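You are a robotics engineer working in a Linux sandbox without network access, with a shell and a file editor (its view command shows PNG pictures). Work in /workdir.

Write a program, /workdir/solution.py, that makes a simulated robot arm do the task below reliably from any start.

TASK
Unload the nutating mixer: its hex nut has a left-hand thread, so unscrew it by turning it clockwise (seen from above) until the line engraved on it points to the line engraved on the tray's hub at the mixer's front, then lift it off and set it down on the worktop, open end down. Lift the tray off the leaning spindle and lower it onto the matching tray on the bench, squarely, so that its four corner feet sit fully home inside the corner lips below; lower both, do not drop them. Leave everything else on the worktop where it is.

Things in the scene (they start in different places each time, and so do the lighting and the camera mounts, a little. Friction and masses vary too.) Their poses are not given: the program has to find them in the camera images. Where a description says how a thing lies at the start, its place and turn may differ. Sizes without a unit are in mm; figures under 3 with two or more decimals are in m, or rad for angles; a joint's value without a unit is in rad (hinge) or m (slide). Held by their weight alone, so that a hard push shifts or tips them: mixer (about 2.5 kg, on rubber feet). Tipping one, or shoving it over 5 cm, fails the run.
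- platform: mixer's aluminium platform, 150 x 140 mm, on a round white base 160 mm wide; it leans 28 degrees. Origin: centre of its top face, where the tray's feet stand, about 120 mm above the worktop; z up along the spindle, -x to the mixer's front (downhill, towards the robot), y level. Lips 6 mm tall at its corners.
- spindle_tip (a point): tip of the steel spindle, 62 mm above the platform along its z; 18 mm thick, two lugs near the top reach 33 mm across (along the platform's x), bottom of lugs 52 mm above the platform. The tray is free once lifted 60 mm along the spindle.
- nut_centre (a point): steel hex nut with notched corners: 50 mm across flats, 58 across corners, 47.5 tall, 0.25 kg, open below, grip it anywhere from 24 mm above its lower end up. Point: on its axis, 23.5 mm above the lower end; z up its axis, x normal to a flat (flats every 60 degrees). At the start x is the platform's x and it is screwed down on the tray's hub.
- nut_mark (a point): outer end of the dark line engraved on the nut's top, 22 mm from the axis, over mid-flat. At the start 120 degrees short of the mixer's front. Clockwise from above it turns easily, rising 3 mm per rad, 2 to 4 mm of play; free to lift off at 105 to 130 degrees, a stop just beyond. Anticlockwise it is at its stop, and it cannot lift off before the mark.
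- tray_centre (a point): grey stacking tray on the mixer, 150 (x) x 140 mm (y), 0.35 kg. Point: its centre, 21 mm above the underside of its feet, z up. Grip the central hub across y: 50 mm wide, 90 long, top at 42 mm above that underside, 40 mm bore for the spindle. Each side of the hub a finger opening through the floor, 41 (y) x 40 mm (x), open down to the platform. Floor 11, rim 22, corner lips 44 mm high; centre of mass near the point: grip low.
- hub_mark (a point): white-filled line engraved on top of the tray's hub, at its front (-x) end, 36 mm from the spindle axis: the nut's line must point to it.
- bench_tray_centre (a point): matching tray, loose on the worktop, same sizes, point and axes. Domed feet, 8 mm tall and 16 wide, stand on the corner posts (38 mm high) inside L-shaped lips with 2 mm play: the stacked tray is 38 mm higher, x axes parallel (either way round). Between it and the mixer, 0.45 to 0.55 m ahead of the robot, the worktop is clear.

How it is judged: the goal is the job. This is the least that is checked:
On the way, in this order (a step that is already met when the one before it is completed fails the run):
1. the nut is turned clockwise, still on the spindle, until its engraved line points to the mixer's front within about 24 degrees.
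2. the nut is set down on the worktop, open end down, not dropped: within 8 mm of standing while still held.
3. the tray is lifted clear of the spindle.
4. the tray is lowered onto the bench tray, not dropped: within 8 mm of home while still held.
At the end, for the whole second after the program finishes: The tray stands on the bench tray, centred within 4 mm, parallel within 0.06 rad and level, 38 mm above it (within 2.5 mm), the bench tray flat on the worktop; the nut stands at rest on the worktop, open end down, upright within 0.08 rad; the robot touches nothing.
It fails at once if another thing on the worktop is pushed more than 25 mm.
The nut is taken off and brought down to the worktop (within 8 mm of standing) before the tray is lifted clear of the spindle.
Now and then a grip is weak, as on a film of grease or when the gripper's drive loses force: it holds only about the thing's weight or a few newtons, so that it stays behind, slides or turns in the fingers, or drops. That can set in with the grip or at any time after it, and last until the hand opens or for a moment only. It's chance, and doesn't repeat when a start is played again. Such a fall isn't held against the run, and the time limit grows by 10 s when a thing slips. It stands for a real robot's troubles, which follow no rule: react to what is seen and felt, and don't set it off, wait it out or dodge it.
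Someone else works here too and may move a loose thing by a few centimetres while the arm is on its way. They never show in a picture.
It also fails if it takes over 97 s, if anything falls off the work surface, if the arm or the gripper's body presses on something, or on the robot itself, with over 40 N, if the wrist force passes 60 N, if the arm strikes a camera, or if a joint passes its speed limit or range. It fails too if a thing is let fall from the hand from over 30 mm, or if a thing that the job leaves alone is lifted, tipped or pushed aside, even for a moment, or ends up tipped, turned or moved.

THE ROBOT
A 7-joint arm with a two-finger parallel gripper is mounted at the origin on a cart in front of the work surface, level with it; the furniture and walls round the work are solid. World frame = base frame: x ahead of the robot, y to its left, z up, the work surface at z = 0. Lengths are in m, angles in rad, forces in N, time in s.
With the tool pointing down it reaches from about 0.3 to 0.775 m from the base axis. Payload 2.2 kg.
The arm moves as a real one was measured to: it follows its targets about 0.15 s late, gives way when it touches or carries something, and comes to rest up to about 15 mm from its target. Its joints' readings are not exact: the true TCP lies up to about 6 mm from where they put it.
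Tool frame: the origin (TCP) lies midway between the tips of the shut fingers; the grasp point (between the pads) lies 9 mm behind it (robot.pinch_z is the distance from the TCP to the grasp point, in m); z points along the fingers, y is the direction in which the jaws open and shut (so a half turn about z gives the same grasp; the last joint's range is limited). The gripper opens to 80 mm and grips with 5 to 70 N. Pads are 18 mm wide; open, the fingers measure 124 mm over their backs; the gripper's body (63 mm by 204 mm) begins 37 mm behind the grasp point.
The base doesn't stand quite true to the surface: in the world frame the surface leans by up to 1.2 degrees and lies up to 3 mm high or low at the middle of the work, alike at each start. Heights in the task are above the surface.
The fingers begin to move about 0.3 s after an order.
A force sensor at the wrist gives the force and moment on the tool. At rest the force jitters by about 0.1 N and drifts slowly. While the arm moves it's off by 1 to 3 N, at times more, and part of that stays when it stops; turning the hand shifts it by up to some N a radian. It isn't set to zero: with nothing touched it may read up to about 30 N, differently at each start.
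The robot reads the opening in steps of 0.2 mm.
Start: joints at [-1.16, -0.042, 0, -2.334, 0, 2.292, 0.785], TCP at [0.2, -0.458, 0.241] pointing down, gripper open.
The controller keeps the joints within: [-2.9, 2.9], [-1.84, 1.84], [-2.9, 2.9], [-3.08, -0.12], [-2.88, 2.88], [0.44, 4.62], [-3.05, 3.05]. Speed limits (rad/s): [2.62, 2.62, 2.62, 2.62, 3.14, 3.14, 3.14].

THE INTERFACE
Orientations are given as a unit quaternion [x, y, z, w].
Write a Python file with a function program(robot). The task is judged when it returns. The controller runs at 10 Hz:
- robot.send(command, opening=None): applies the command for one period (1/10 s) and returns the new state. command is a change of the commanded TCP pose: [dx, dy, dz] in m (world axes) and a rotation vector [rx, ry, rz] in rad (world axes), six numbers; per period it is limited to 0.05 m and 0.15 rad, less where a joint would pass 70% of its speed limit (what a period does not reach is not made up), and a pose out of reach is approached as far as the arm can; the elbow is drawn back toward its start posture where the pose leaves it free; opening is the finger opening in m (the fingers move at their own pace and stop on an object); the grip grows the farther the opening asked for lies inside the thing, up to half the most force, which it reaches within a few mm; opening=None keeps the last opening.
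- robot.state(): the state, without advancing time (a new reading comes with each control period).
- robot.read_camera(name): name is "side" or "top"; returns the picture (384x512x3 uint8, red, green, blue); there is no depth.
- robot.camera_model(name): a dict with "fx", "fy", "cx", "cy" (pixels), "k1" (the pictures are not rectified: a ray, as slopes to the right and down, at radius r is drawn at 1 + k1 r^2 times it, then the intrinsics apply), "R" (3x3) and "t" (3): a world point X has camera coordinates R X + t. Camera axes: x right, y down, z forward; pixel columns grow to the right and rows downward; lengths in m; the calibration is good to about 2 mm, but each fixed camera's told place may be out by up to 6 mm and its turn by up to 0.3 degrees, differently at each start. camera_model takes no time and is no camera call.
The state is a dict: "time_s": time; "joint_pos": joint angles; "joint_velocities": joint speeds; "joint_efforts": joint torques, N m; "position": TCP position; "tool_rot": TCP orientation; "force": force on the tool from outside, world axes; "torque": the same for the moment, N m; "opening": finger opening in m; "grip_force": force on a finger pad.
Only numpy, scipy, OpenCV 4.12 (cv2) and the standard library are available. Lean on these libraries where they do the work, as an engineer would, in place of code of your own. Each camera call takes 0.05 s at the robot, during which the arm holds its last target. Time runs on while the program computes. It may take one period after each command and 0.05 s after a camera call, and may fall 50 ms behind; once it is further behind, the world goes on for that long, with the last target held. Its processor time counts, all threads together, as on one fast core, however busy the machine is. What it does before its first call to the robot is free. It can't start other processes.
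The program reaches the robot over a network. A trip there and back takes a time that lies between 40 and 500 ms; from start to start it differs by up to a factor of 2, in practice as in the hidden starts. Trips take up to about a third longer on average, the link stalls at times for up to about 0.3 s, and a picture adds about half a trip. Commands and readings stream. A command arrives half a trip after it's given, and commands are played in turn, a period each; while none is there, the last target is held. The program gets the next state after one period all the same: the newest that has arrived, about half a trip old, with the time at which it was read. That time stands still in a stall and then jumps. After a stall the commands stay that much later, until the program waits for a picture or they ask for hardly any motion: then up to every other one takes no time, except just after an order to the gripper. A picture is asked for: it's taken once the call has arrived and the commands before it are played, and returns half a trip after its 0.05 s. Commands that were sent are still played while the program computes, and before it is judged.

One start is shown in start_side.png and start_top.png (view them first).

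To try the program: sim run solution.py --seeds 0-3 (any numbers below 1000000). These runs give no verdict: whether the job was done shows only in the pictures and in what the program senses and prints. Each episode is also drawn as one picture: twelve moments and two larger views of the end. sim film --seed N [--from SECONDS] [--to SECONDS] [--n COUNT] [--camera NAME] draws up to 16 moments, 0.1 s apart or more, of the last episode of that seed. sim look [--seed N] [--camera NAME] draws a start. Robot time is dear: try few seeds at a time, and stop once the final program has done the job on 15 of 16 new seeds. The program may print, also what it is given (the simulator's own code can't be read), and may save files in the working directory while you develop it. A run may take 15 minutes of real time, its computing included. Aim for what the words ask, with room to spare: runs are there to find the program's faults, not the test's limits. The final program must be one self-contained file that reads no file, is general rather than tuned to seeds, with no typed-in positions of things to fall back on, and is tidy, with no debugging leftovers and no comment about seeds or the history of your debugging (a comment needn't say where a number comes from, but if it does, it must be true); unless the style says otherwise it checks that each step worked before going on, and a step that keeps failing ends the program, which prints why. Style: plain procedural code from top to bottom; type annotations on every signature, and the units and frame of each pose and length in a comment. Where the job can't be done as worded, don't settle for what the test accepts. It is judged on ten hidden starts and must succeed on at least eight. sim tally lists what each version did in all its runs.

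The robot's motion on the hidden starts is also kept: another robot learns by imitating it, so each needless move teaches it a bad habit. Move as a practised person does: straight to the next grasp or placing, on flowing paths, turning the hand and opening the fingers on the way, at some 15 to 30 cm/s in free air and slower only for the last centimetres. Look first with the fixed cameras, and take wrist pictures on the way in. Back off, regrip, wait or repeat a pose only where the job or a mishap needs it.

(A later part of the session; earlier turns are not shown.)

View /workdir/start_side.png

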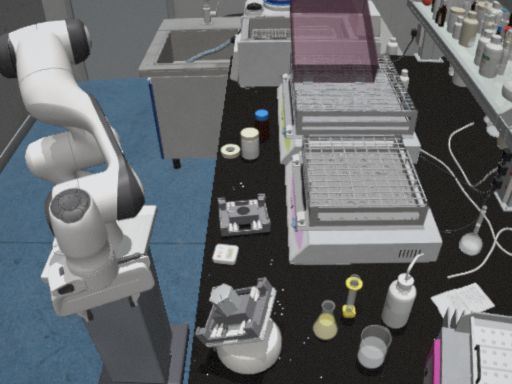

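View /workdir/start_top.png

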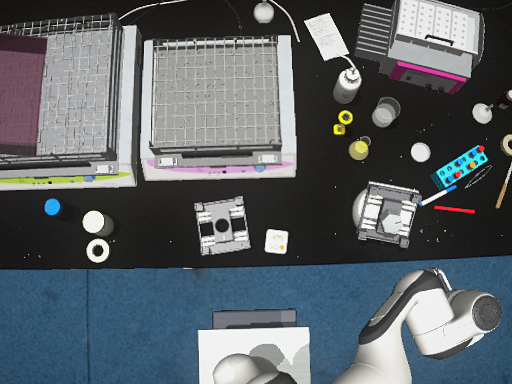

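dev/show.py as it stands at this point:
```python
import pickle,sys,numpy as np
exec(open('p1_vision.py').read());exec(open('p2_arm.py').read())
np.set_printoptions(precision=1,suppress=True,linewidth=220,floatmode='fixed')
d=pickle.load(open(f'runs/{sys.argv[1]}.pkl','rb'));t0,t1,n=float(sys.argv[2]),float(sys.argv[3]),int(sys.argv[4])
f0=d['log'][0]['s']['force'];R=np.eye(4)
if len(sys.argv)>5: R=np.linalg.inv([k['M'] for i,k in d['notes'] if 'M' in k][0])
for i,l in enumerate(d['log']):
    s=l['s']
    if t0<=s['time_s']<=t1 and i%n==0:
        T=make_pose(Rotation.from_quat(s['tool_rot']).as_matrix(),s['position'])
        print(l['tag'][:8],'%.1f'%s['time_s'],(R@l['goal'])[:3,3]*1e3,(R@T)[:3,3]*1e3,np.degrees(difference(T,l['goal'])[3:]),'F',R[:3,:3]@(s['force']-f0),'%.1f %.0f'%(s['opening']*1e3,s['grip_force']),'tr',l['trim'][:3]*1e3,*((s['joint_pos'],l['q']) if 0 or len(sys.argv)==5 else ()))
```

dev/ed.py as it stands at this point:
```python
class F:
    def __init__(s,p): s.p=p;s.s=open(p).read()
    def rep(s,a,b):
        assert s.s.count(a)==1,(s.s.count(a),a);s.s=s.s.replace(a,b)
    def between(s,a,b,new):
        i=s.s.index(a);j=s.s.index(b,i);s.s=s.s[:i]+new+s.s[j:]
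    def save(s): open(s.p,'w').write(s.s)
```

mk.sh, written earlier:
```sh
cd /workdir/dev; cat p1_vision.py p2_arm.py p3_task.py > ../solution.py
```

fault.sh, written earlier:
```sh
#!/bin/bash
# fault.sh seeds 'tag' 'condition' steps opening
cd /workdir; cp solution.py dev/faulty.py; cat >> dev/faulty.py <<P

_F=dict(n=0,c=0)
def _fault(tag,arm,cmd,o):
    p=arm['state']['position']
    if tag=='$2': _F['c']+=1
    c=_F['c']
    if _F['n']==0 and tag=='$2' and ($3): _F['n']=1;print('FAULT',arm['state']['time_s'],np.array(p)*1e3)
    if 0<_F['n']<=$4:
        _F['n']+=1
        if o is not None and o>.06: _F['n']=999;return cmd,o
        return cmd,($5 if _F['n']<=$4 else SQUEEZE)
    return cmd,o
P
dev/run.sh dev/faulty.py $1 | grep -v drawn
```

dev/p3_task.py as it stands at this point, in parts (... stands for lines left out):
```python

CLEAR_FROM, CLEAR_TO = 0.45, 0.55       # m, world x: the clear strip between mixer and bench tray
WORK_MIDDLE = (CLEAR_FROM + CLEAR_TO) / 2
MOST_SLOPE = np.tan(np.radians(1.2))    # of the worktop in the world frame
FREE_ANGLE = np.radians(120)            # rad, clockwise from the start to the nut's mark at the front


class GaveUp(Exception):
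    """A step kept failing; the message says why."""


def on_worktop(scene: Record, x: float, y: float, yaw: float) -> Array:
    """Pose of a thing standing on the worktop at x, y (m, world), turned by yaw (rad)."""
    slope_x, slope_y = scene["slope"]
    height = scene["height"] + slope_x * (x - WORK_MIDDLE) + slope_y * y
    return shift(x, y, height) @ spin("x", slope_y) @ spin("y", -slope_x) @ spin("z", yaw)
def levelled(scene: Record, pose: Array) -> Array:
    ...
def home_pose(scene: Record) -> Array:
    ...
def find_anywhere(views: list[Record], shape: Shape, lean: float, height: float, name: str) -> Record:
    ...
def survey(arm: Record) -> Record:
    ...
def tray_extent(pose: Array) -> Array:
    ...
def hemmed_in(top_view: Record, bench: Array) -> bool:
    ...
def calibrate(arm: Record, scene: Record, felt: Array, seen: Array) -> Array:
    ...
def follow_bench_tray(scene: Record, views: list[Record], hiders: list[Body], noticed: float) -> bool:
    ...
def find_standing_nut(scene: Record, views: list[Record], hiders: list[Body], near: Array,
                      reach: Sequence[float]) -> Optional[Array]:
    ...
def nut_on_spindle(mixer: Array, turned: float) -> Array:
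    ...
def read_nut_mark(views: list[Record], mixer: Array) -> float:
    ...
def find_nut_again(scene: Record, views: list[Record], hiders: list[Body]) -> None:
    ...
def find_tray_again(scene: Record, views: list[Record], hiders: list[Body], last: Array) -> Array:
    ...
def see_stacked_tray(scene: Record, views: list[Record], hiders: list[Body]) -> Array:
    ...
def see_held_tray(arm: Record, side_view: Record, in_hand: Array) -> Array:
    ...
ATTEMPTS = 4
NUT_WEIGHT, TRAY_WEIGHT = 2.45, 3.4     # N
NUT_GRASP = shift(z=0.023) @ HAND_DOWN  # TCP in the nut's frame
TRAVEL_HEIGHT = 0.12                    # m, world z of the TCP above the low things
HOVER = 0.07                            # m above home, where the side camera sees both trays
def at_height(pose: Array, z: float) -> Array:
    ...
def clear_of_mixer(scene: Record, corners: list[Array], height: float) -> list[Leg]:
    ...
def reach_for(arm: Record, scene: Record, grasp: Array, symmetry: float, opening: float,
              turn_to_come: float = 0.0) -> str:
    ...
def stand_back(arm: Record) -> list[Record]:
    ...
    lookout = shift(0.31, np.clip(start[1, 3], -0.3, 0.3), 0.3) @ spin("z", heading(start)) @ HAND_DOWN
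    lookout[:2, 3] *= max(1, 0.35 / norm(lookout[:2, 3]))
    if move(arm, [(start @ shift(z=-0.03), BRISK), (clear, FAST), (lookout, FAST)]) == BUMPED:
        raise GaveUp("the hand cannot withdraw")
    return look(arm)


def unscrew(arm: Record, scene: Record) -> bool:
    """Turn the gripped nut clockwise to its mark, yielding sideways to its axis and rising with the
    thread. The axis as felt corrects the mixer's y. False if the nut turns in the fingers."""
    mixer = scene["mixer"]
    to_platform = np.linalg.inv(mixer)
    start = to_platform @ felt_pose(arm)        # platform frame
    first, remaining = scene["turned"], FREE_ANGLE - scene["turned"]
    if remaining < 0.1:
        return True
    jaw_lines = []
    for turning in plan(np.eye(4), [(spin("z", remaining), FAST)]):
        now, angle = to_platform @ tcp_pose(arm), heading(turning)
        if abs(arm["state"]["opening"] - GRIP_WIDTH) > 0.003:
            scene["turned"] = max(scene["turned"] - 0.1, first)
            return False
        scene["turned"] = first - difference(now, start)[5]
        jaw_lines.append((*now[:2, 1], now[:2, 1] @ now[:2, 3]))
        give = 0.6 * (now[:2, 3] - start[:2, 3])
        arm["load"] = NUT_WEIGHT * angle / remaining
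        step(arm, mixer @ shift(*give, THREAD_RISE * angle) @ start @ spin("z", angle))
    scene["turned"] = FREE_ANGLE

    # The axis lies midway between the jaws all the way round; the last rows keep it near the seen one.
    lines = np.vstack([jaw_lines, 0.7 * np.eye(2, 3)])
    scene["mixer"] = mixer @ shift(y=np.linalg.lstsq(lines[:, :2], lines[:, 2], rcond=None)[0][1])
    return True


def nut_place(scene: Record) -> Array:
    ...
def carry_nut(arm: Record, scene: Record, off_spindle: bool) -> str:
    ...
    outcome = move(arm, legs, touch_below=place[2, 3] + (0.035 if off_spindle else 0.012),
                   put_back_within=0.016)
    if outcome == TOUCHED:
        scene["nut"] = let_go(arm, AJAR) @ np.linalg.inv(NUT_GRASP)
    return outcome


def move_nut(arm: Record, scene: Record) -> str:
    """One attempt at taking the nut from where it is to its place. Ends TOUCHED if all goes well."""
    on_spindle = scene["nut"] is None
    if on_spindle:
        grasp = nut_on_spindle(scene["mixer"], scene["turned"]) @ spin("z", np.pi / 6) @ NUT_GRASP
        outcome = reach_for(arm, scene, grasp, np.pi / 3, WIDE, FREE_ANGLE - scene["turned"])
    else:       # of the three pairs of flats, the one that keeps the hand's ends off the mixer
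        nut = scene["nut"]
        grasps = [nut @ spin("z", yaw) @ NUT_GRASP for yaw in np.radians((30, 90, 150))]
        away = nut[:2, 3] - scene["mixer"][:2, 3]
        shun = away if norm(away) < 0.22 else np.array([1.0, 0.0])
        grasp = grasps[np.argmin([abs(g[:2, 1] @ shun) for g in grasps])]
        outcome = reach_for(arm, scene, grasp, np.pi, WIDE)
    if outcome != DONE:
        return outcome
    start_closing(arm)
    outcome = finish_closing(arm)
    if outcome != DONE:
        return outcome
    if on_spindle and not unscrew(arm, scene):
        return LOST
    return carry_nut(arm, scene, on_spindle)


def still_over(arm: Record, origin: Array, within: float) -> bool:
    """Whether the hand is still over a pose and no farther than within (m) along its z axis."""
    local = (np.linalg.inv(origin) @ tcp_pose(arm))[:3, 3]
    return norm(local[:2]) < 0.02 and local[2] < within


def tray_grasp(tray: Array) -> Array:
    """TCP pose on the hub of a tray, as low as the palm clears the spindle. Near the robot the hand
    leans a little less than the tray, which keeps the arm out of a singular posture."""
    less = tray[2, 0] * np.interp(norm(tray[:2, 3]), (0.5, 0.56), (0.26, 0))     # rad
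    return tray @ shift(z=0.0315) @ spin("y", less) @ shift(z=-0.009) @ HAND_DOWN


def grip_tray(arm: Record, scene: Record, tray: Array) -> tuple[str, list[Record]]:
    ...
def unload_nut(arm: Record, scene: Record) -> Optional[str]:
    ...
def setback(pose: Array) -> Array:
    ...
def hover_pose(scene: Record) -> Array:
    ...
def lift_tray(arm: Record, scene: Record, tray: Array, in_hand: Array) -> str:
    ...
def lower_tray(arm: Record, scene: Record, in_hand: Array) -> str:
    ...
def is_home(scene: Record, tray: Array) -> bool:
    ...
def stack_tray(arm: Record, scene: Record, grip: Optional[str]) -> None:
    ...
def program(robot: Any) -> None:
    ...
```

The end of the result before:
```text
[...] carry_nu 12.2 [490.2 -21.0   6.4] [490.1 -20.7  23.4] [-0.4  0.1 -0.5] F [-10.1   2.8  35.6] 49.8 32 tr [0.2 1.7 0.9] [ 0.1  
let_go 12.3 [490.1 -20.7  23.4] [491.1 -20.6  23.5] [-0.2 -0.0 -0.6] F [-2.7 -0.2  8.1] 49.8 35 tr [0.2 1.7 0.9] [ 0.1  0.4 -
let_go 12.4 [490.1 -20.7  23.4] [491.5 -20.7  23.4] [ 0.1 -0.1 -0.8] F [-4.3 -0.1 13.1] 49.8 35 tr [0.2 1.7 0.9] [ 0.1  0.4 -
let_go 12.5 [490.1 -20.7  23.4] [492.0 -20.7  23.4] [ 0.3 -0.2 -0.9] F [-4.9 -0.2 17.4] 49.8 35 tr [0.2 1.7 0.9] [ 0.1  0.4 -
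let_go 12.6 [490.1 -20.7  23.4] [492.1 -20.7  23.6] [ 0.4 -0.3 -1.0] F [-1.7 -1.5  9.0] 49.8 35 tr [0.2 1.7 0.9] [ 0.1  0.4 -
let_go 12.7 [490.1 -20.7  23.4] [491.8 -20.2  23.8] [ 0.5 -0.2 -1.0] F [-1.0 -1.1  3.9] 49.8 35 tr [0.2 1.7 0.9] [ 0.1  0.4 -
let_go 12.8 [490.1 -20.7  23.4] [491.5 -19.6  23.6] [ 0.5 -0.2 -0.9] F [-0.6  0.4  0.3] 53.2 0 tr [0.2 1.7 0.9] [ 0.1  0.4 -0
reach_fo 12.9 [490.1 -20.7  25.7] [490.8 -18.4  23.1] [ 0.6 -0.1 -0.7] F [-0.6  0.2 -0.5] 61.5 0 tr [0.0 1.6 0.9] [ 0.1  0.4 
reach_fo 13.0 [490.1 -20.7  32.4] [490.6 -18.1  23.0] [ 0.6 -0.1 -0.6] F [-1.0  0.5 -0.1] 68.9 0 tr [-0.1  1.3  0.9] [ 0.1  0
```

```bash
cd /workdir/dev; ./fault.sh 30 unscrew 'c==12' 40 0.0497
./fault.sh 31 lift_tray 'c==3' 40 0.0497; python3 show.py 31 15 22 3 | cut -c1-125
```

```text
seed 30: ran (14.81 s, 0.75 s of it while the program computed)
  peaks : {'wrist_N': 4.02, 'joint_speed': 0.51}
    0.0 survey M [454.7 264.1 125.6] B [ 423.6 -116.7   -0.6] -15 slope [-8.8 17.7] hem False
    FAULT 7.3083 [428.6 263.  187.4]
    8.4 move has a weak grip z over end 197.2 [-61.1 202.1] [-2.9  0.   0.6]
    Nut: the hand has a weak grip.
    Nut: the hand missed its grip.
    Stopped: the nut is neither on the spindle nor standing upright on the worktop.
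1 run

seed 31: ran (29.38 s, 0.72 s of it while the program computed)
  peaks : {'wrist_N': 21.05, 'joint_speed': 0.56}; upsets: ['bench_tray was moved 18 mm at 9.5 s']
    0.0 survey M [ 540.2 -275.8  113.9] B [487.3 124.5   2. ] -13 slope [-7.3 19.6] hem True
    10.8 move touched down z over end 31.3 [1.1 0.1] [-1.6  0.8  7.4]
    15.3 calibrate [ 0.7 -0.9  1.7]
    FAULT 15.5417 [ 530.9 -276.9  134.6]
    16.7 move has a weak grip z over end 2.6 [  46.8 -416.8] [ 2.1 -1.  -1.2]
    Tray: the hand has a weak grip.
    22.5 see_held_tray [-1.   0.3 -1.7  0.4  8.7  1.4]
    25.3 move touched down z over end 24.3 [ 2.1 -0.2] [-3.  -0.7  6. ]
    27.6 is_home True [ 2.  -0.4  0.2 12.7  0.9 -3.4]
    Done: the nut stands on the worktop and the tray sits home on the bench tray.
1 run

finish_c 15.1 [ 529.8 -277.2  133.9] [ 530.9 -275.7  134.6] [ 0.3  0.3 -0.2] F [-0.6 -0.5 -0.6] 58.3 0 tr [4.6 0.5 1.7] [-0.6
lift_tra 15.4 [ 529.7 -277.2  134.1] [ 530.8 -276.8  134.5] [ 0.3  0.2 -0.3] F [-0.3 -1.9  0.4] 49.8 35 tr [4.4 0.4 1.6] [-0.
lift_tra 15.7 [ 528.6 -277.1  137.6] [ 531.4 -277.3  135.2] [ 0.3 -0.1 -0.6] F [-1.3 -0.8 -3.9] 49.8 35 tr [3.9 0.3 1.3] [-0.
lift_tra 16.0 [ 526.2 -277.0  144.8] [ 532.1 -277.2  136.1] [ 0.4 -0.3 -0.4] F [-0.9 -0.5 -4.6] 50.0 18 tr [3.0 0.4 1.0] [-0.
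lift_tra 16.3 [ 527.5 -277.1  140.6] [ 531.2 -277.1  138.1] [ 0.0 -0.3  0.2] F [-1.2  1.0 -5.7] 50.0 13 tr [1.5 0.4 0.5] [-0.
lift_tra 16.6 [ 529.7 -277.2  134.3] [ 529.0 -276.7  135.9] [ 0.3 -0.1  0.3] F [ 1.2 -0.3 -1.9] 50.0 13 tr [0.8 0.3 1.5] [-0.
let_go 16.9 [ 529.3 -276.7  135.6] [ 529.8 -276.8  135.3] [-0.0 -0.3  0.4] F [ 0.1 -1.2 -1.2] 50.0 12 tr [0.7 0.2 1.8] [-0.7 
let_go 17.2 [ 529.3 -276.7  135.6] [ 530.3 -276.7  135.8] [-0.1 -0.3  0.6] F [-1.7  0.0 -0.6] 57.7 0 tr [0.7 0.2 1.8] [-0.7  
reach_fo 17.5 [ 529.4 -276.8  135.1] [ 529.8 -276.3  135.6] [-0.1 -0.2  0.9] F [-1.0 -0.3 -0.5] 70.0 0 tr [0.4 0.1 1.7] [-0.7
reach_fo 17.8 [ 529.8 -277.2  134.0] [ 527.3 -275.1  132.9] [0.2 0.2 0.7] F [-0.7 -0.1  0.2] 70.0 0 tr [ 0.5 -0.2  1.9] [-0.7
finish_c 18.5 [ 529.8 -277.2  133.9] [ 527.9 -275.9  131.7] [0.2 0.3 0.2] F [-0.8  0.1 -0.2] 59.1 0 tr [ 1.2 -0.8  2.4] [-0.7
lift_tra 18.8 [ 529.7 -277.2  134.0] [ 527.8 -276.7  131.6] [0.1 0.3 0.2] F [-1.2 -0.7 -0.1] 49.8 35 tr [ 1.5 -0.8  2.7] [-0.
lift_tra 19.1 [ 527.7 -277.1  137.2] [ 529.0 -277.8  133.4] [-0.3  0.1  0.1] F [-0.6 -1.0 -5.0] 49.8 35 tr [ 2.2 -0.9  3.5] [
lift_tra 19.4 [ 523.5 -276.9  143.9] [ 530.9 -278.1  136.9] [-0.5 -0.3  0.1] F [-0.9 -0.4 -5.1] 49.8 35 tr [ 2.1 -0.6  3.5] [
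lift_tra 19.7 [ 514.6 -276.9  160.2] [ 528.7 -279.7  143.7] [-0.8 -0.6 -0.2] F [-0.4  0.4 -5.8] 49.8 35 tr [0.9 0.1 2.6] [-0.
lift_tra 20.0 [ 501.4 -277.1  186.7] [ 518.2 -280.7  161.5] [-0.9 -0.7 -0.5] F [-0.6  0.0 -5.8] 49.8 35 tr [-0.6  1.5  1.7] [
lift_tra 20.3 [ 494.3 -267.0  214.6] [ 505.7 -276.8  189.4] [-0.4 -1.3  0.3] F [-1.7  0.7 -3.2] 49.8 35 tr [-2.2  2.6  0.9] [
lift_tra 20.6 [ 491.4 -207.4  223.8] [ 495.6 -262.1  214.1] [-0.4 -4.2  1.5] F [-1.1 -1.6 -2.9] 49.8 35 tr [-2.8  2.6  0.6] [
lift_tra 20.9 [ 487.9 -126.8  222.4] [ 493.0 -193.2  217.1] [ 0.2 -5.1  2.2] F [-1.1  0.9 -5.5] 49.8 35 tr [-2.8  2.6  0.6] [
lift_tra 21.2 [484.6 -49.0 205.9] [ 486.0 -108.8  214.5] [ 0.6 -4.4  1.9] F [-1.1  0.0 -5.8] 49.8 35 tr [-2.8  2.6  0.6] [-0.
lift_tra 21.5 [481.4  26.5 177.1] [480.1 -34.8 198.7] [ 0.2 -4.9  1.6] F [ 0.9 -0.6 -2.2] 49.8 35 tr [-2.8  2.6  0.6] [-0.5 -
lift_tra 21.8 [479.0  92.2 151.3] [473.8  41.8 170.6] [ 0.2 -3.8  1.0] F [-1.7  2.1 -4.5] 49.8 35 tr [-2.8  2.6  0.6] [-0.4
```

```bash
cd /workdir/dev; python3 show.py 30 7 13 2 | cut -c1-200; cd ..; sim film --seed 30 --from 8 --to 14 --n 8 --camera top
```

```text
unscrew 7.1 [426.9 262.6 188.6] [428.7 262.5 187.0] [-8.4 -0.8 16.3] F [-1.4  1.0 -0.4] 50.0 35 tr [3.0 0.9 1.5] [ 0.2 -0.0  0.3 -2.6 -1.0  2.9  0.0] [ 0.1 -0.0  0.4 -2.6 -1.0  2.9  0.3]
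unscrew 7.3 [426.5 262.8 189.2] [428.6 263.0 187.4] [-8.4 -0.8 16.5] F [-2.4 -1.6  1.4] 50.0 35 tr [3.0 0.9 1.5] [ 0.2 -0.0  0.3 -2.6 -1.0  2.9  0.3] [ 0.1 -0.0  0.4 -2.6 -1.0  2.9  0.6]
unscrew 7.5 [426.5 263.0 190.0] [428.7 263.5 188.4] [-8.4 -0.9 16.6] F [-2.5 -1.1 -0.4] 50.0 35 tr [3.0 0.9 1.5] [ 0.2 -0.0  0.3 -2.6 -1.0  2.9  0.5] [ 0.1 -0.0  0.3 -2.6 -0.9  2.9  0.8]
unscrew 7.7 [426.4 263.4 190.8] [428.9 263.9 189.4] [-8.4 -1.0 16.6] F [-2.6 -1.4 -0.8] 50.0 35 tr [3.0 0.9 1.5] [ 0.2 -0.0  0.3 -2.6 -1.0  2.9  0.8] [ 0.2 -0.0  0.3 -2.6 -0.9  2.9  1.1]
unscrew 7.9 [426.3 263.6 191.6] [428.9 264.5 190.3] [-8.3 -1.0 16.6] F [-3.3 -0.7  0.2] 50.2 23 tr [3.0 0.9 1.5] [ 0.2 -0.0  0.3 -2.6 -1.0  2.9  1.0] [ 0.2 -0.0  0.3 -2.6 -0.9  2.9  1.3]
unscrew 8.1 [426.3 264.0 192.3] [429.0 265.0 191.2] [-6.9 -1.0 14.0] F [-2.2 -0.1  0.4] 50.2 23 tr [3.0 0.9 1.5] [ 0.2 -0.0  0.2 -2.6 -1.0  2.9  1.3] [ 0.2 -0.0  0.3 -2.6 -0.9  2.9  1.5]
unscrew 8.3 [426.4 264.3 192.6] [429.0 265.5 191.9] [-3.4 -0.7  7.4] F [-2.7 -0.9 -0.1] 50.2 23 tr [3.0 0.9 1.5] [ 0.3 -0.0  0.2 -2.6 -1.0  2.9  1.5] [ 0.2 -0.0  0.3 -2.6 -0.9  2.9  1.6]
let_go 8.5 [429.1 265.6 192.2] [429.2 265.7 192.4] [-0.5 -0.4  2.0] F [-2.0 -0.2 -0.7] 50.2 23 tr [3.0 0.9 1.5] [ 0.3 -0.0  0.2 -2.6 -1.0  2.9  1.6] [ 0.2 -0.0  0.3 -2.6 -0.9  2.9  1.6]
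let_go 8.7 [429.1 265.6 192.2] [429.2 265.7 192.5] [ 0.2 -0.3  0.7] F [-1.8 -0.5 -0.6] 50.2 23 tr [3.0 0.9 1.5] [ 0.3 -0.0  0.2 -2.6 -1.0  2.9  1.6] [ 0.2 -0.0  0.3 -2.6 -0.9  2.9  1.6]
let_go 8.9 [429.1 265.6 192.2] [429.4 265.3 192.5] [ 0.2 -0.3  0.7] F [-0.0 -0.4 -0.9] 58.7 0 tr [3.0 0.9 1.5] [ 0.3 -0.0  0.2 -2.6 -1.0  2.9  1.6] [ 0.2 -0.0  0.3 -2.6 -0.9  2.9  1.6]
reach_fo 9.1 [428.7 265.4 192.0] [429.8 264.8 192.5] [ 0.2 -0.3  0.6] F [-0.2 -0.5 -0.4] 77.6 0 tr [2.9 1.0 1.5] [ 0.3 -0.0  0.2 -2.6 -1.0  2.9  1.6] [ 0.2 -0.0  0.3 -2.6 -0.9  2.9  1.6]
reach_fo 9.3 [426.0 264.0 190.7] [429.7 265.0 192.5] [ 0.2 -0.3  0.6] F [-0.2 -0.5 -0.4] 79.9 0 tr [2.7 1.3 1.4] [ 0.3 -0.0  0.2 -2.6 -1.0  2.9  1.6] [ 0.3 -0.0  0.2 -2.6 -0.9  2.9  1.6]
reach_fo 9.5 [422.8 262.4 189.3] [427.4 266.3 191.2] [ 0.3 -0.2  0.6] F [-0.5 -0.9 -0.3] 79.9 0 tr [2.6 1.3 1.3] [ 0.3 -0.0  0.2 -2.6 -1.0  2.9  1.6] [ 0.3 -0.0  0.2 -2.6 -1.0  2.9  1.6]
reach_fo 9.7 [421.8 261.8 188.8] [424.7 266.0 189.0] [0.4 0.1 0.3] F [-0.4 -0.2  0.2] 79.9 0 tr [2.8 0.8 1.5] [ 0.3 -0.0  0.2 -2.6 -1.0  2.9  1.6] [ 0.3 -0.0  0.2 -2.6 -1.0  2.9  1.6]
finish_c 9.9 [421.8 261.8 188.8] [424.1 264.8 188.0] [0.4 0.2 0.1] F [-0.2 -0.3 -0.1] 79.9 0 tr [2.8 0.5 1.7] [ 0.3 -0.0  0.2 -2.6 -1.0  2.9  1.6] [ 0.3 -0.0  0.2 -2.6 -1.0  2.9  1.6]
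finish_c 10.1 [421.8 261.8 188.8] [424.3 264.5 188.0] [0.4 0.2 0.1] F [-0.1 -0.2 -0.2] 79.3 0 tr [2.8 0.5 1.7] [ 0.3 -0.0  0.2 -2.6 -1.0  2.9  1.6] [ 0.3 -0.0  0.2 -2.6 -1.0  2.9  1.6]
finish_c 10.3 [421.8 261.8 188.8] [424.3 264.5 188.0] [0.4 0.2 0.0] F [-0.1 -0.2 -0.3] 61.9 0 tr [2.8 0.5 1.7] [ 0.4 -0.0  0.1 -2.6 -1.0  2.9  1.6] [ 0.3 -0.0  0.2 -2.6 -1.0  2.9  1.6]
finish_c 10.5 [421.8 261.8 188.8] [424.3 264.5 188.0] [0.4 0.2 0.0] F [-0.1 -0.4 -0.3] 42.6 0 tr [2.8 0.5 1.7] [ 0.4 -0.0  0.1 -2.6 -1.0  2.9  1.6] [ 0.3 -0.0  0.2 -2.6 -1.0  2.9  1.6]
finish_c 10.7 [421.8 261.8 188.8] [424.4 264.4 188.0] [0.4 0.2 0.0] F [-0.1 -0.2 -0.4] 40.1 0 tr [2.8 0.5 1.7] [ 0.4 -0.0  0.1 -2.6 -1.0  2.9  1.6] [ 0.3 -0.0  0.2 -2.6 -1.0  2.9  1.6]
finish_c 10.9 [421.8 261.8 188.8] [424.4 264.4 188.0] [0.4 0.2 0.0] F [-0.1 -0.3 -0.4] 40.1 0 tr [2.8 0.5 1.7] [ 0.4 -0.0  0.1 -2.6 -1.0  2.9  1.6] [ 0.3 -0.0  0.2 -2.6 -1.0  2.9  1.6]
let_go 11.1 [421.8 261.8 188.8] [424.4 264.3 188.0] [0.4 0.2 0.0] F [-0.1 -0.1 -0.5] 40.1 0 tr [2.8 0.5 1.7] [ 0.4 -0.0  0.1 -2.6 -1.0  2.9  1.6] [ 0.3 -0.0  0.2 -2.6 -1.0  2.9  1.6]
let_go 11.3 [421.8 261.8 188.8] [424.4 264.3 188.0] [0.4 0.2 0.0] F [-0.2 -0.2 -0.3] 40.7 0 tr [2.8 0.5 1.7] [ 0.4 -0.0  0.1 -2.6 -1.0  2.9  1.6] [ 0.3 -0.0  0.2 -2.6 -1.0  2.9  1.6]
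let_go 11.5 [421.8 261.8 188.8] [424.5 264.3 188.0] [0.4 0.2 0.0] F [-0.2 -0.2 -0.3] 58.1 0 tr [2.8 0.5 1.7] [ 0.4 -0.0  0.1 -2.6 -1.0  2.9  1.6] [ 0.3 -0.0  0.2 -2.6 -1.0  2.9  1.6]
stand_ba 11.7 [421.3 261.8 189.8] [424.5 264.2 188.0] [0.4 0.2 0.0] F [-0.1 -0.2 -0.3] 77.4 0 tr [2.5 0.2 1.8] [ 0.4 -0.0  0.1 -2.6 -1.0  2.9  1.6] [ 0.3 -0.0  0.1 -2.6 -1.0  2.9  1.6]
stand_ba 11.9 [416.0 261.4 200.0] [424.7 263.8 188.1] [ 0.4  0.2 -0.0] F [-0.7  0.0 -0.8] 79.9 0 tr [ 1.7 -0.5  2.0] [ 0.4 -0.0  0.1 -2.6 -1.0  2.9  1.6] [ 0.4 -0.1  0.1 -2.6 -0.9  2.9  1.6]
stand_ba 12.1 [399.7 260.5 226.6] [423.2 261.8 192.9] [ 0.5 -1.1 -0.6] F [ 0.2 -0.5 -0.2] 79.9 0 tr [ 1.0 -1.0  2.1] [ 0.4 -0.0  0.1 -2.6 -0.9  2.9  1.6] [ 0.4 -0.2  0.1 -2.7 -0.7  2.8  1.4]
stand_ba 12.3 [369.5 260.2 259.4] [414.8 255.7 214.1] [-0.1 -6.8 -2.3] F [-2.4  0.9 -0.4] 79.9 0 tr [ 1.0 -1.0  2.1] [ 0.4 -0.1  0.1 -2.6 -0.8  2.8  1.5] [ 0.6 -0.3  0.1 -2.7 -0.3  2.6  1.1]
stand_ba 12.5 [334.7 261.0 284.7] [387.6 246.9 249.4] [ -2.3 -12.2  -3.9] F [-2.8  0.5 -1.2] 79.9 0 tr [ 1.0 -1.0  2.1] [ 0.5 -0.3  0.1 -2.6 -0.4  2.6  1.2] [ 0.7 -0.4  0.0 -2.6 -0.1  2.3  0.9]
stand_ba 12.7 [314.3 261.7 297.4] [338.8 247.4 283.3] [-2.8 -9.0 -2.9] F [-2.8  1.0  2.1] 79.9 0 tr [ 1.0 -1.0  2.1] [ 0.7 -0.4  0.0 -2.6 -0.2  2.3  1.0] [ 0.7 -0.4 -0.0 -2.6 -0.0  2.2  0.9]
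stand_ba 12.9 [310.0 261.8 300.0] [313.6 254.8 302.3] [-1.2 -3.8 -1.3] F [-0.7  0.3  1.4] 79.9 0 tr [ 1.0 -1.0  2.1] [ 0.7 -0.4 -0.0 -2.6 -0.1  2.2  0.9] [ 0.7 -0.4 -0.0 -2.5 -0.0  2.1  0.9]
picture: /workdir/pics/part_1_30.png
```

View /workdir/pics/part_1_30.png

```bash
cd /workdir; sim film --seed 30 --from 8.4 --to 9.9 --n 16 --camera side; cd dev; python3 - <<'E'
import pickle,cv2,numpy as np
d=pickle.load(open('runs/30.pkl','rb'));cv2.imwrite('z.png',cv2.resize(np.hstack([d['pics'][2][2],d['pics'][3][2]])[:,:,::-1],None,fx=1.6,fy=1.6,interpolation=cv2.INTER_CUBIC))
E
```

View /workdir/dev/z.png

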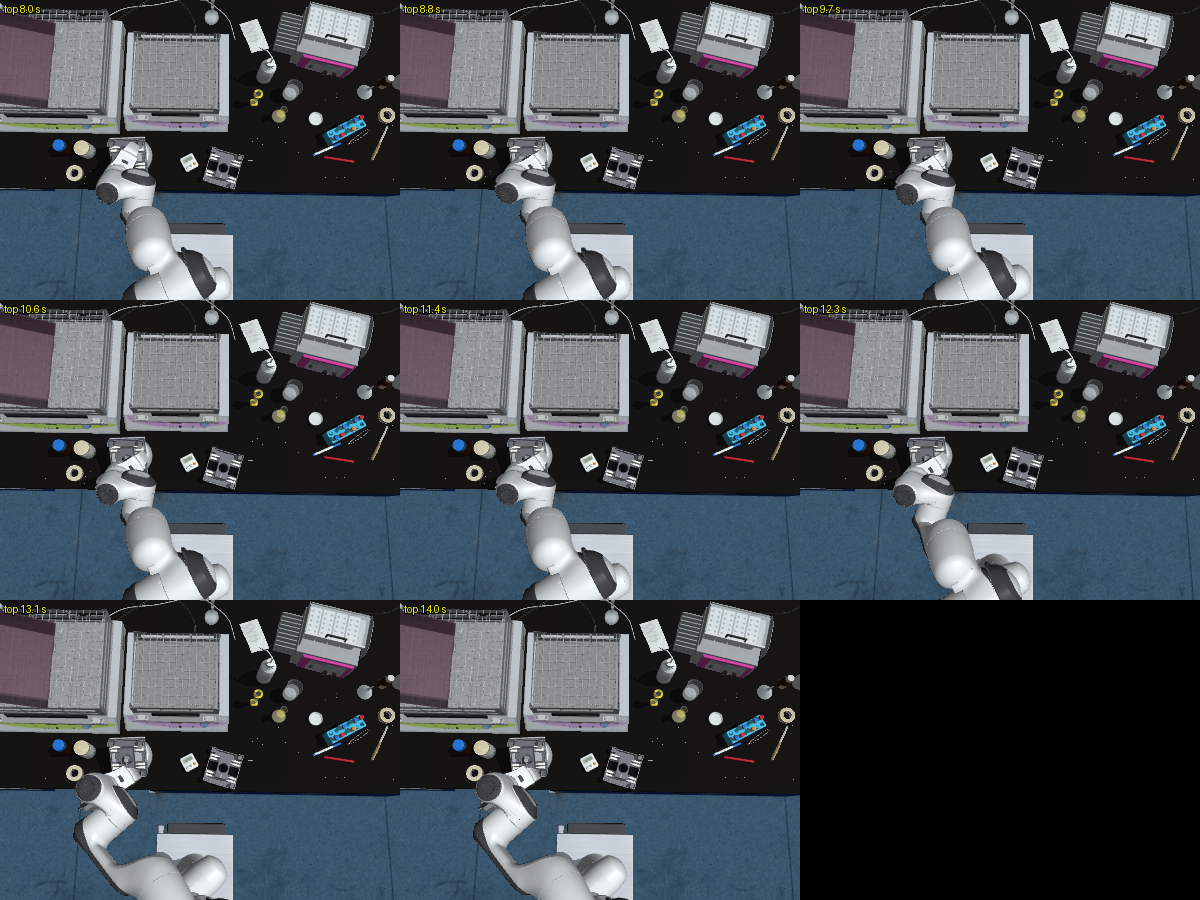

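```text
picture: /workdir/pics/part_2_30.png
```

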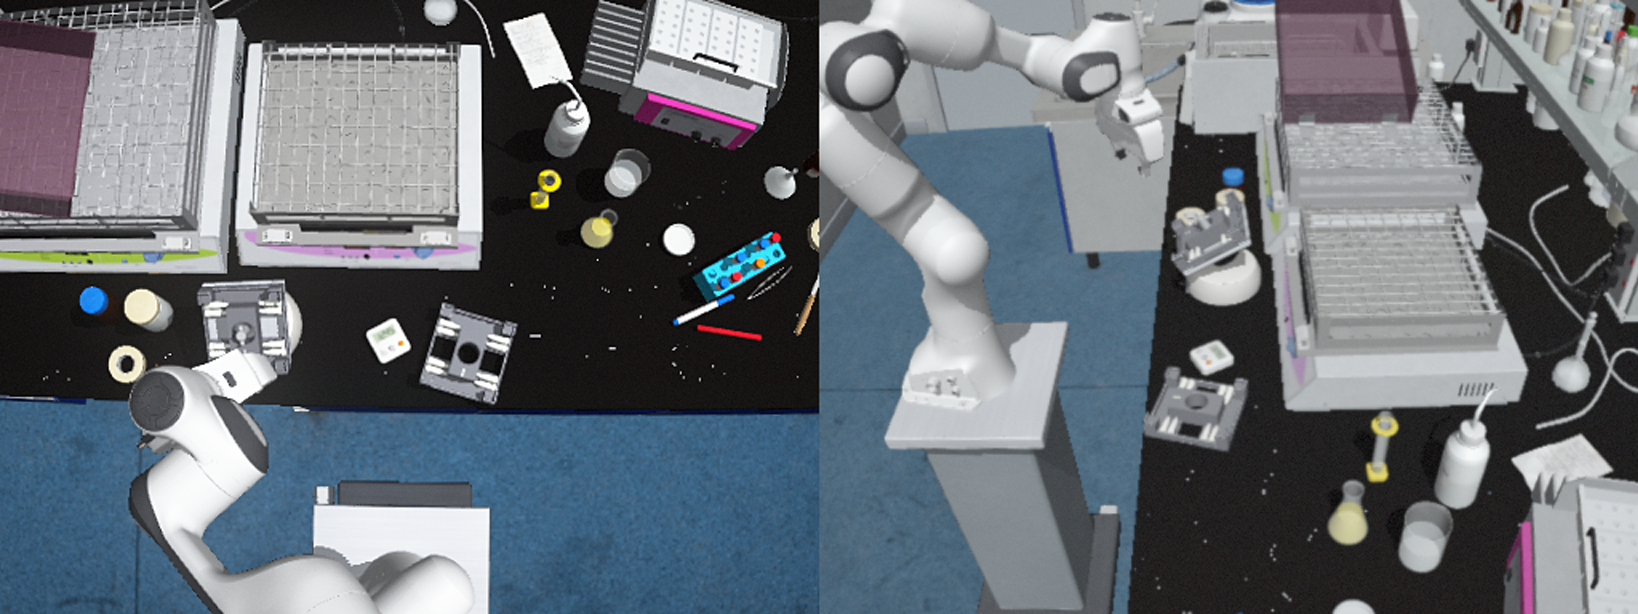

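```bash
cd /workdir/dev; python3 - <<'E'
import cv2,numpy as np
im=cv2.imread('../pics/part_2_30.png');print(im.shape);h,w=im.shape[0]//4,im.shape[1]//4
T=[cv2.resize(im[r*h+int(.2*h):r*h+int(.6*h),c*w+int(.33*w):c*w+int(.63*w)],(300,300),interpolation=cv2.INTER_CUBIC) for r in range(4) for c in range(4)]
cv2.imwrite('z.png',np.vstack([np.hstack(T[i:i+4]) for i in range(0,16,4)]))
E
python3 show.py 30 4 9.9 2 M | cut -c1-125
```

View /workdir/dev/z.png

```text
(900, 1200, 3)
reach_fo 4.1 [ 14.2 -16.6 147.1] [ 18.2 -68.8 160.4] [  5.2   0.4 -15.4] F [-2.6 -1.7 -1.7] 79.9 0 tr [0.0 0.0 0.0]
reach_fo 4.3 [  6.0  -1.2 125.3] [ 14.5 -22.3 155.6] [ 2.8 -0.0 -7.5] F [0.8 2.2 1.5] 79.9 0 tr [0.0 0.0 0.0]
reach_fo 4.5 [  0.6   0.0 100.2] [  3.9  -0.1 137.3] [ 1.3  0.1 -1.7] F [ 2.2 -0.9  0.2] 79.9 0 tr [0.0 0.0 0.0]
reach_fo 4.7 [ 0.0  0.0 83.6] [ -5.0   2.9 109.8] [0.1 0.3 0.3] F [-1.0  1.1 -0.1] 79.9 0 tr [0.0 0.0 0.0]
reach_fo 4.9 [ 0.0  0.0 72.4] [-5.0 -0.2 89.4] [-0.6  0.4  0.2] F [ 0.2 -0.3 -0.3] 79.9 0 tr [ 0.8 -0.1  0.3]
reach_fo 5.1 [-0.0  0.0 66.3] [-3.8 -1.7 76.0] [-0.6  0.5 -0.1] F [ 0.1 -0.4 -1.1] 79.9 0 tr [2.0 0.1 0.9]
reach_fo 5.3 [ 0.0  0.0 65.0] [-1.7 -2.4 67.8] [-0.4  0.4 -0.2] F [-0.1 -0.4 -1.1] 79.9 0 tr [2.8 0.6 1.4]
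finish_c 5.5 [ 0.0  0.0 65.0] [ 0.2 -2.8 64.7] [-0.2  0.3 -0.3] F [ 0.2  0.2 -1.0] 79.9 0 tr [3.0 0.9 1.5]
finish_c 5.7 [ 0.0  0.0 65.0] [ 0.3 -1.6 64.9] [-0.2  0.2 -0.2] F [-0.1 -0.0 -0.2] 79.3 0 tr [3.0 0.9 1.5]
finish_c 5.9 [ 0.0  0.0 65.0] [ 0.4 -1.7 64.9] [-0.2  0.2 -0.2] F [ 0.1  0.0 -0.2] 61.9 0 tr [3.0 0.9 1.5]
finish_c 6.1 [ 0.0  0.0 65.0] [ 3.1  1.6 66.2] [ 0.1 -0.1 -0.1] F [1.5 1.8 1.5] 50.0 35 tr [3.0 0.9 1.5]
unscrew 6.3 [ 3.1  1.6 66.3] [ 3.1  1.6 66.3] [-0.2 -0.1  0.5] F [1.4 1.7 0.7] 50.0 35 tr [3.0 0.9 1.5]
unscrew 6.5 [ 3.2  1.6 66.6] [ 3.6  1.5 66.3] [-2.6 -0.3  5.1] F [-2.3  1.7 -0.1] 50.0 35 tr [3.0 0.9 1.5]
unscrew 6.7 [ 3.6  1.5 67.2] [ 4.4  1.0 66.3] [-6.0 -0.6 11.7] F [-1.2 -0.9  0.2] 50.0 35 tr [3.0 0.9 1.5]
unscrew 6.9 [ 4.3  0.9 67.9] [ 5.4  0.4 66.3] [-8.0 -0.8 15.5] F [-2.2 -1.3  0.5] 50.0 35 tr [3.0 0.9 1.5]
unscrew 7.1 [ 4.5  1.0 68.7] [ 5.3  0.8 66.4] [-8.4 -0.8 16.3] F [-1.4  1.0  0.2] 50.0 35 tr [3.0 0.9 1.5]
unscrew 7.3 [ 4.4  1.2 69.4] [ 5.4  1.3 66.9] [-8.4 -0.8 16.5] F [-1.6 -1.5  2.4] 50.0 35 tr [3.0 0.9 1.5]
unscrew 7.5 [ 4.7  1.5 70.2] [ 6.0  1.8 67.7] [-8.4 -0.9 16.6] F [-2.5 -1.0  0.9] 50.0 35 tr [3.0 0.9 1.5]
unscrew 7.7 [ 5.0  1.8 70.9] [ 6.6  2.2 68.5] [-8.4 -1.0 16.6] F [-2.7 -1.3  0.6] 50.0 35 tr [3.0 0.9 1.5]
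unscrew 7.9 [ 5.3  2.1 71.7] [ 7.0  2.8 69.2] [-8.3 -1.0 16.6] F [-2.9 -0.5  1.8] 50.2 23 tr [3.0 0.9 1.5]
unscrew 8.1 [ 5.6  2.5 72.3] [ 7.5  3.4 70.0] [-6.9 -1.0 14.0] F [-1.8 -0.0  1.4] 50.2 23 tr [3.0 0.9 1.5]
unscrew 8.3 [ 5.9  2.8 72.5] [ 7.9  3.8 70.6] [-3.4 -0.7  7.4] F [-2.5 -0.7  1.2] 50.2 23 tr [3.0 0.9 1.5]
let_go 8.5 [ 8.1  3.9 70.8] [ 8.3  4.0 70.9] [-0.5 -0.4  2.0] F [-2.1 -0.2  0.3] 50.2 23 tr [3.0 0.9 1.5]
let_go 8.7 [ 8.1  3.9 70.8] [ 8.4  4.0 71.0] [ 0.2 -0.3  0.7] F [-1.9 -0.4  0.3] 50.2 23 tr [3.0 0.9 1.5]
let_go 8.9 [ 8.1  3.9 70.8] [ 8.6  3.6 70.9] [ 0.2 -0.3  0.7] F [-0.5 -0.4 -0.8] 58.7 0 tr [3.0 0.9 1.5]
reach_fo 9.1 [ 7.7  3.7 70.8] [ 8.9  3.1 70.8] [ 0.2 -0.3  0.6] F [-0.4 -0.5 -0.3] 77.6 0 tr [2.9 1.0 1.5]
reach_fo 9.3 [ 4.7  2.5 71.0] [ 8.8  3.4 70.9] [ 0.2 -0.3  0.6] F [-0.3 -0.5 -0.3] 79.9 0 tr [2.7 1.3 1.4]
reach_fo 9.5 [ 1.1  0.9 71.2] [ 6.2  4.7 70.7] [ 0.3 -0.2  0.6] F [-0.6 -0.9  0.0] 79.9 0 tr [2.6 1.3 1.3]
reach_fo 9.7 [ 0.0  0.5 71.3] [ 2.8  4.5 70.0] [0.4 0.1 0.3] F [-0.3 -0.2  0.4] 79.9 0 tr [2.8 0.8 1.5]
```

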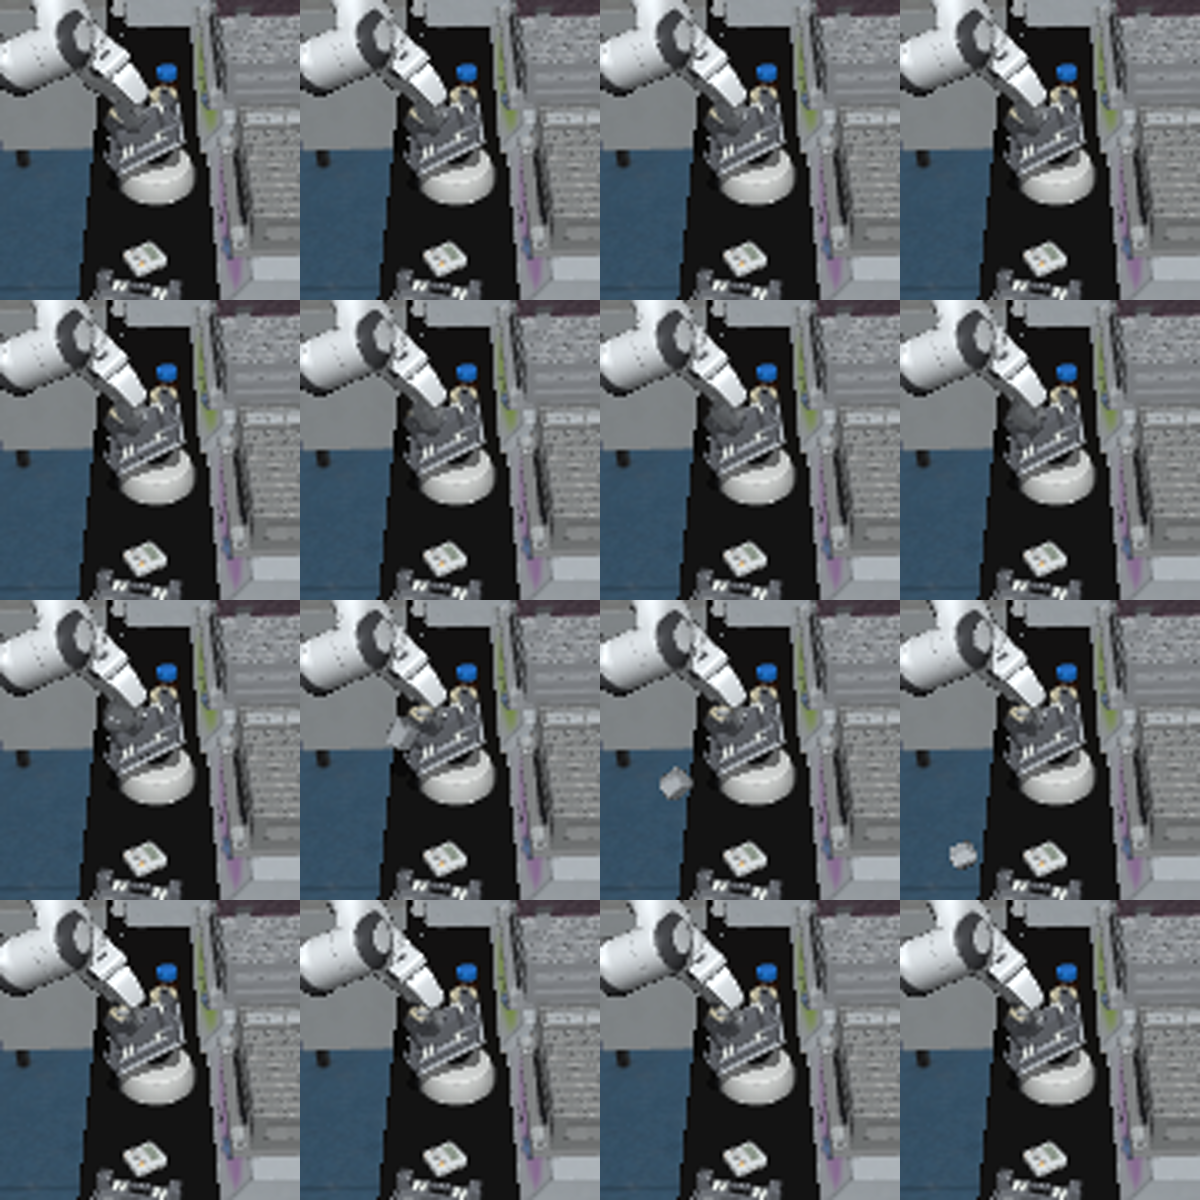

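```bash
cd /workdir/dev; python3 - <<'E'
from ed import F
f=F('p3_task.py')
f.between('def unscrew(','    # The axis lies midway','''def turn_nut(arm: Record, scene: Record, turned: float) -> bool:
    """Turn the gripped nut to an angle (rad, clockwise from screwed down), yielding sideways to its
    axis and following the thread. The axis as felt corrects the mixer's y. False if the nut turns
    in the fingers."""
    mixer, first = scene["mixer"], scene["turned"]
    if abs(turned - first) < 0.1:
        return True
    to_platform = np.linalg.inv(mixer)
    start, jaw_lines = to_platform @ felt_pose(arm), []         # platform frame
    for turning in plan(np.eye(4), [(spin("z", turned - first), FAST)]):
        now, angle = to_platform @ tcp_pose(arm), heading(turning)
        if abs(arm["state"]["opening"] - GRIP_WIDTH) > 0.003:
            scene["turned"] = max(scene["turned"] - 0.1, 0.0)
            return False
        scene["turned"] = first - difference(now, start)[5]
        jaw_lines.append((*now[:2, 1], now[:2, 1] @ now[:2, 3]))
        give = 0.6 * (now[:2, 3] - start[:2, 3])
        arm["load"] = NUT_WEIGHT * (first + angle) / FREE_ANGLE
        step(arm, mixer @ shift(*give, THREAD_RISE * angle) @ start @ spin("z", angle))
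    scene["turned"] = turned

''')
f.rep('''not unscrew(arm, scene):
        return LOST
    return carry_nut(arm, scene, on_spindle)
''','''not turn_nut(arm, scene, FREE_ANGLE):
        return LOST
    outcome = carry_nut(arm, scene, on_spindle)
    if on_spindle and outcome in (WEAK, BUMPED) and still_over(arm, scene["mixer"], 0.08):
        turn_nut(arm, scene, CAPTIVE_ANGLE)     # let go while it is free, the nut would topple off
    return outcome
''')
f.rep('''

class GaveUp''','''CAPTIVE_ANGLE = np.radians(70)          # rad, clockwise: the thread still holds the nut


class GaveUp''')
i=f.s.index('def still_over');j=f.s.index('def tray_grasp');blk=f.s[i:j];f.s=f.s[:i]+f.s[j:]
f.rep('def move_nut(',blk+'def move_nut(')
f.save()
E
sh mk.sh; ./fault.sh 30,32 turn_nut 'c==12' 40 0.0497; ./fault.sh 33 turn_nut 'c==18' 40 0.0498
```

```text
seed 30: ran (30.79 s, 0.95 s of it while the program computed)
  peaks : {'wrist_N': 14.37, 'joint_speed': 0.4}
    0.0 survey M [454.7 264.1 125.6] B [ 423.6 -116.7   -0.6] -15 slope [-8.8 17.7] hem False
    FAULT 7.1833 [428.7 263.  187.4]
    8.3 move has a weak grip z over end 197.2 [-61.1 202.1] [-2.  -1.1  0.8]
    Nut: the hand has a weak grip.
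    16.1 move touched down z over end 46.0 [ 2.9 -3.5] [-1.1 -0.5  7.1]
    20.3 calibrate [-4.3 -2.3 13.4]
    24.2 see_held_tray [-0.7  0.2 -6.9  0.5 -9.7  8.2]
    26.8 move touched down z over end 21.6 [1.2 0.8] [-3.   1.9  5.9]
    Stopped: the nut is no longer seen standing.
seed 32: ran (25.31 s, 1.37 s of it while the program computed)
  peaks : {'wrist_N': 9.02, 'joint_speed': 0.44}
    0.0 survey M [ 507.1 -312.4  113.3] B [479.8 263.3   5.3] 7 slope [-6.  20.1] hem True
    FAULT 5.5917 [ 484.3 -321.9  179.3]
    6.7 move has a weak grip z over end 186.8 [  -8.5 -404.6] [-6.1  1.9 -1. ]
    Nut: the hand has a weak grip.
    Nut: the hand missed its grip.
    12.1 find_nut_again 1.0471975511965976 None
    Nut: the hand missed its grip.
    17.7 find_nut_again 0.9948376736367679 None
    Nut: the hand missed its grip.
    23.4 find_nut_again 1.1519173063162575 None
    Stopped: the nut could not be set down.
2 run

seed 33: ran (31.46 s, 0.72 s of it while the program computed)
  peaks : {'wrist_N': 10.65, 'joint_speed': 0.49}; upsets: ['bench_tray was moved 18 mm at 14.2 s']
    0.0 survey M [ 486.9 -228.8  115.7] B [493.6 306.8   6.1] 2 slope [-2.6 19.8] hem True
    FAULT 6.0583 [ 462.  -225.3  181.2]
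    6.6 move has a weak grip z over end 188.2 [ -26.9 -353.8] [-2.   2.9  1.6]
    Nut: the hand has a weak grip.
    15.3 move touched down z over end 32.7 [-0.3  0.8] [-0.8 -0.4  4.3]
    19.8 calibrate [ 1.8 -1.2  1.9]
    24.1 see_held_tray [-0.6  0.1 -2.4 -0.1 15.2  1.2]
    27.2 move touched down z over end 22.2 [1.  0.3] [-0.6 -1.1  5.4]
    29.6 is_home True [ 1.4  0.7 -1.1  6.1  2.4  7.9]
    Done: the nut stands on the worktop and the tray sits home on the bench tray.
1 run
```

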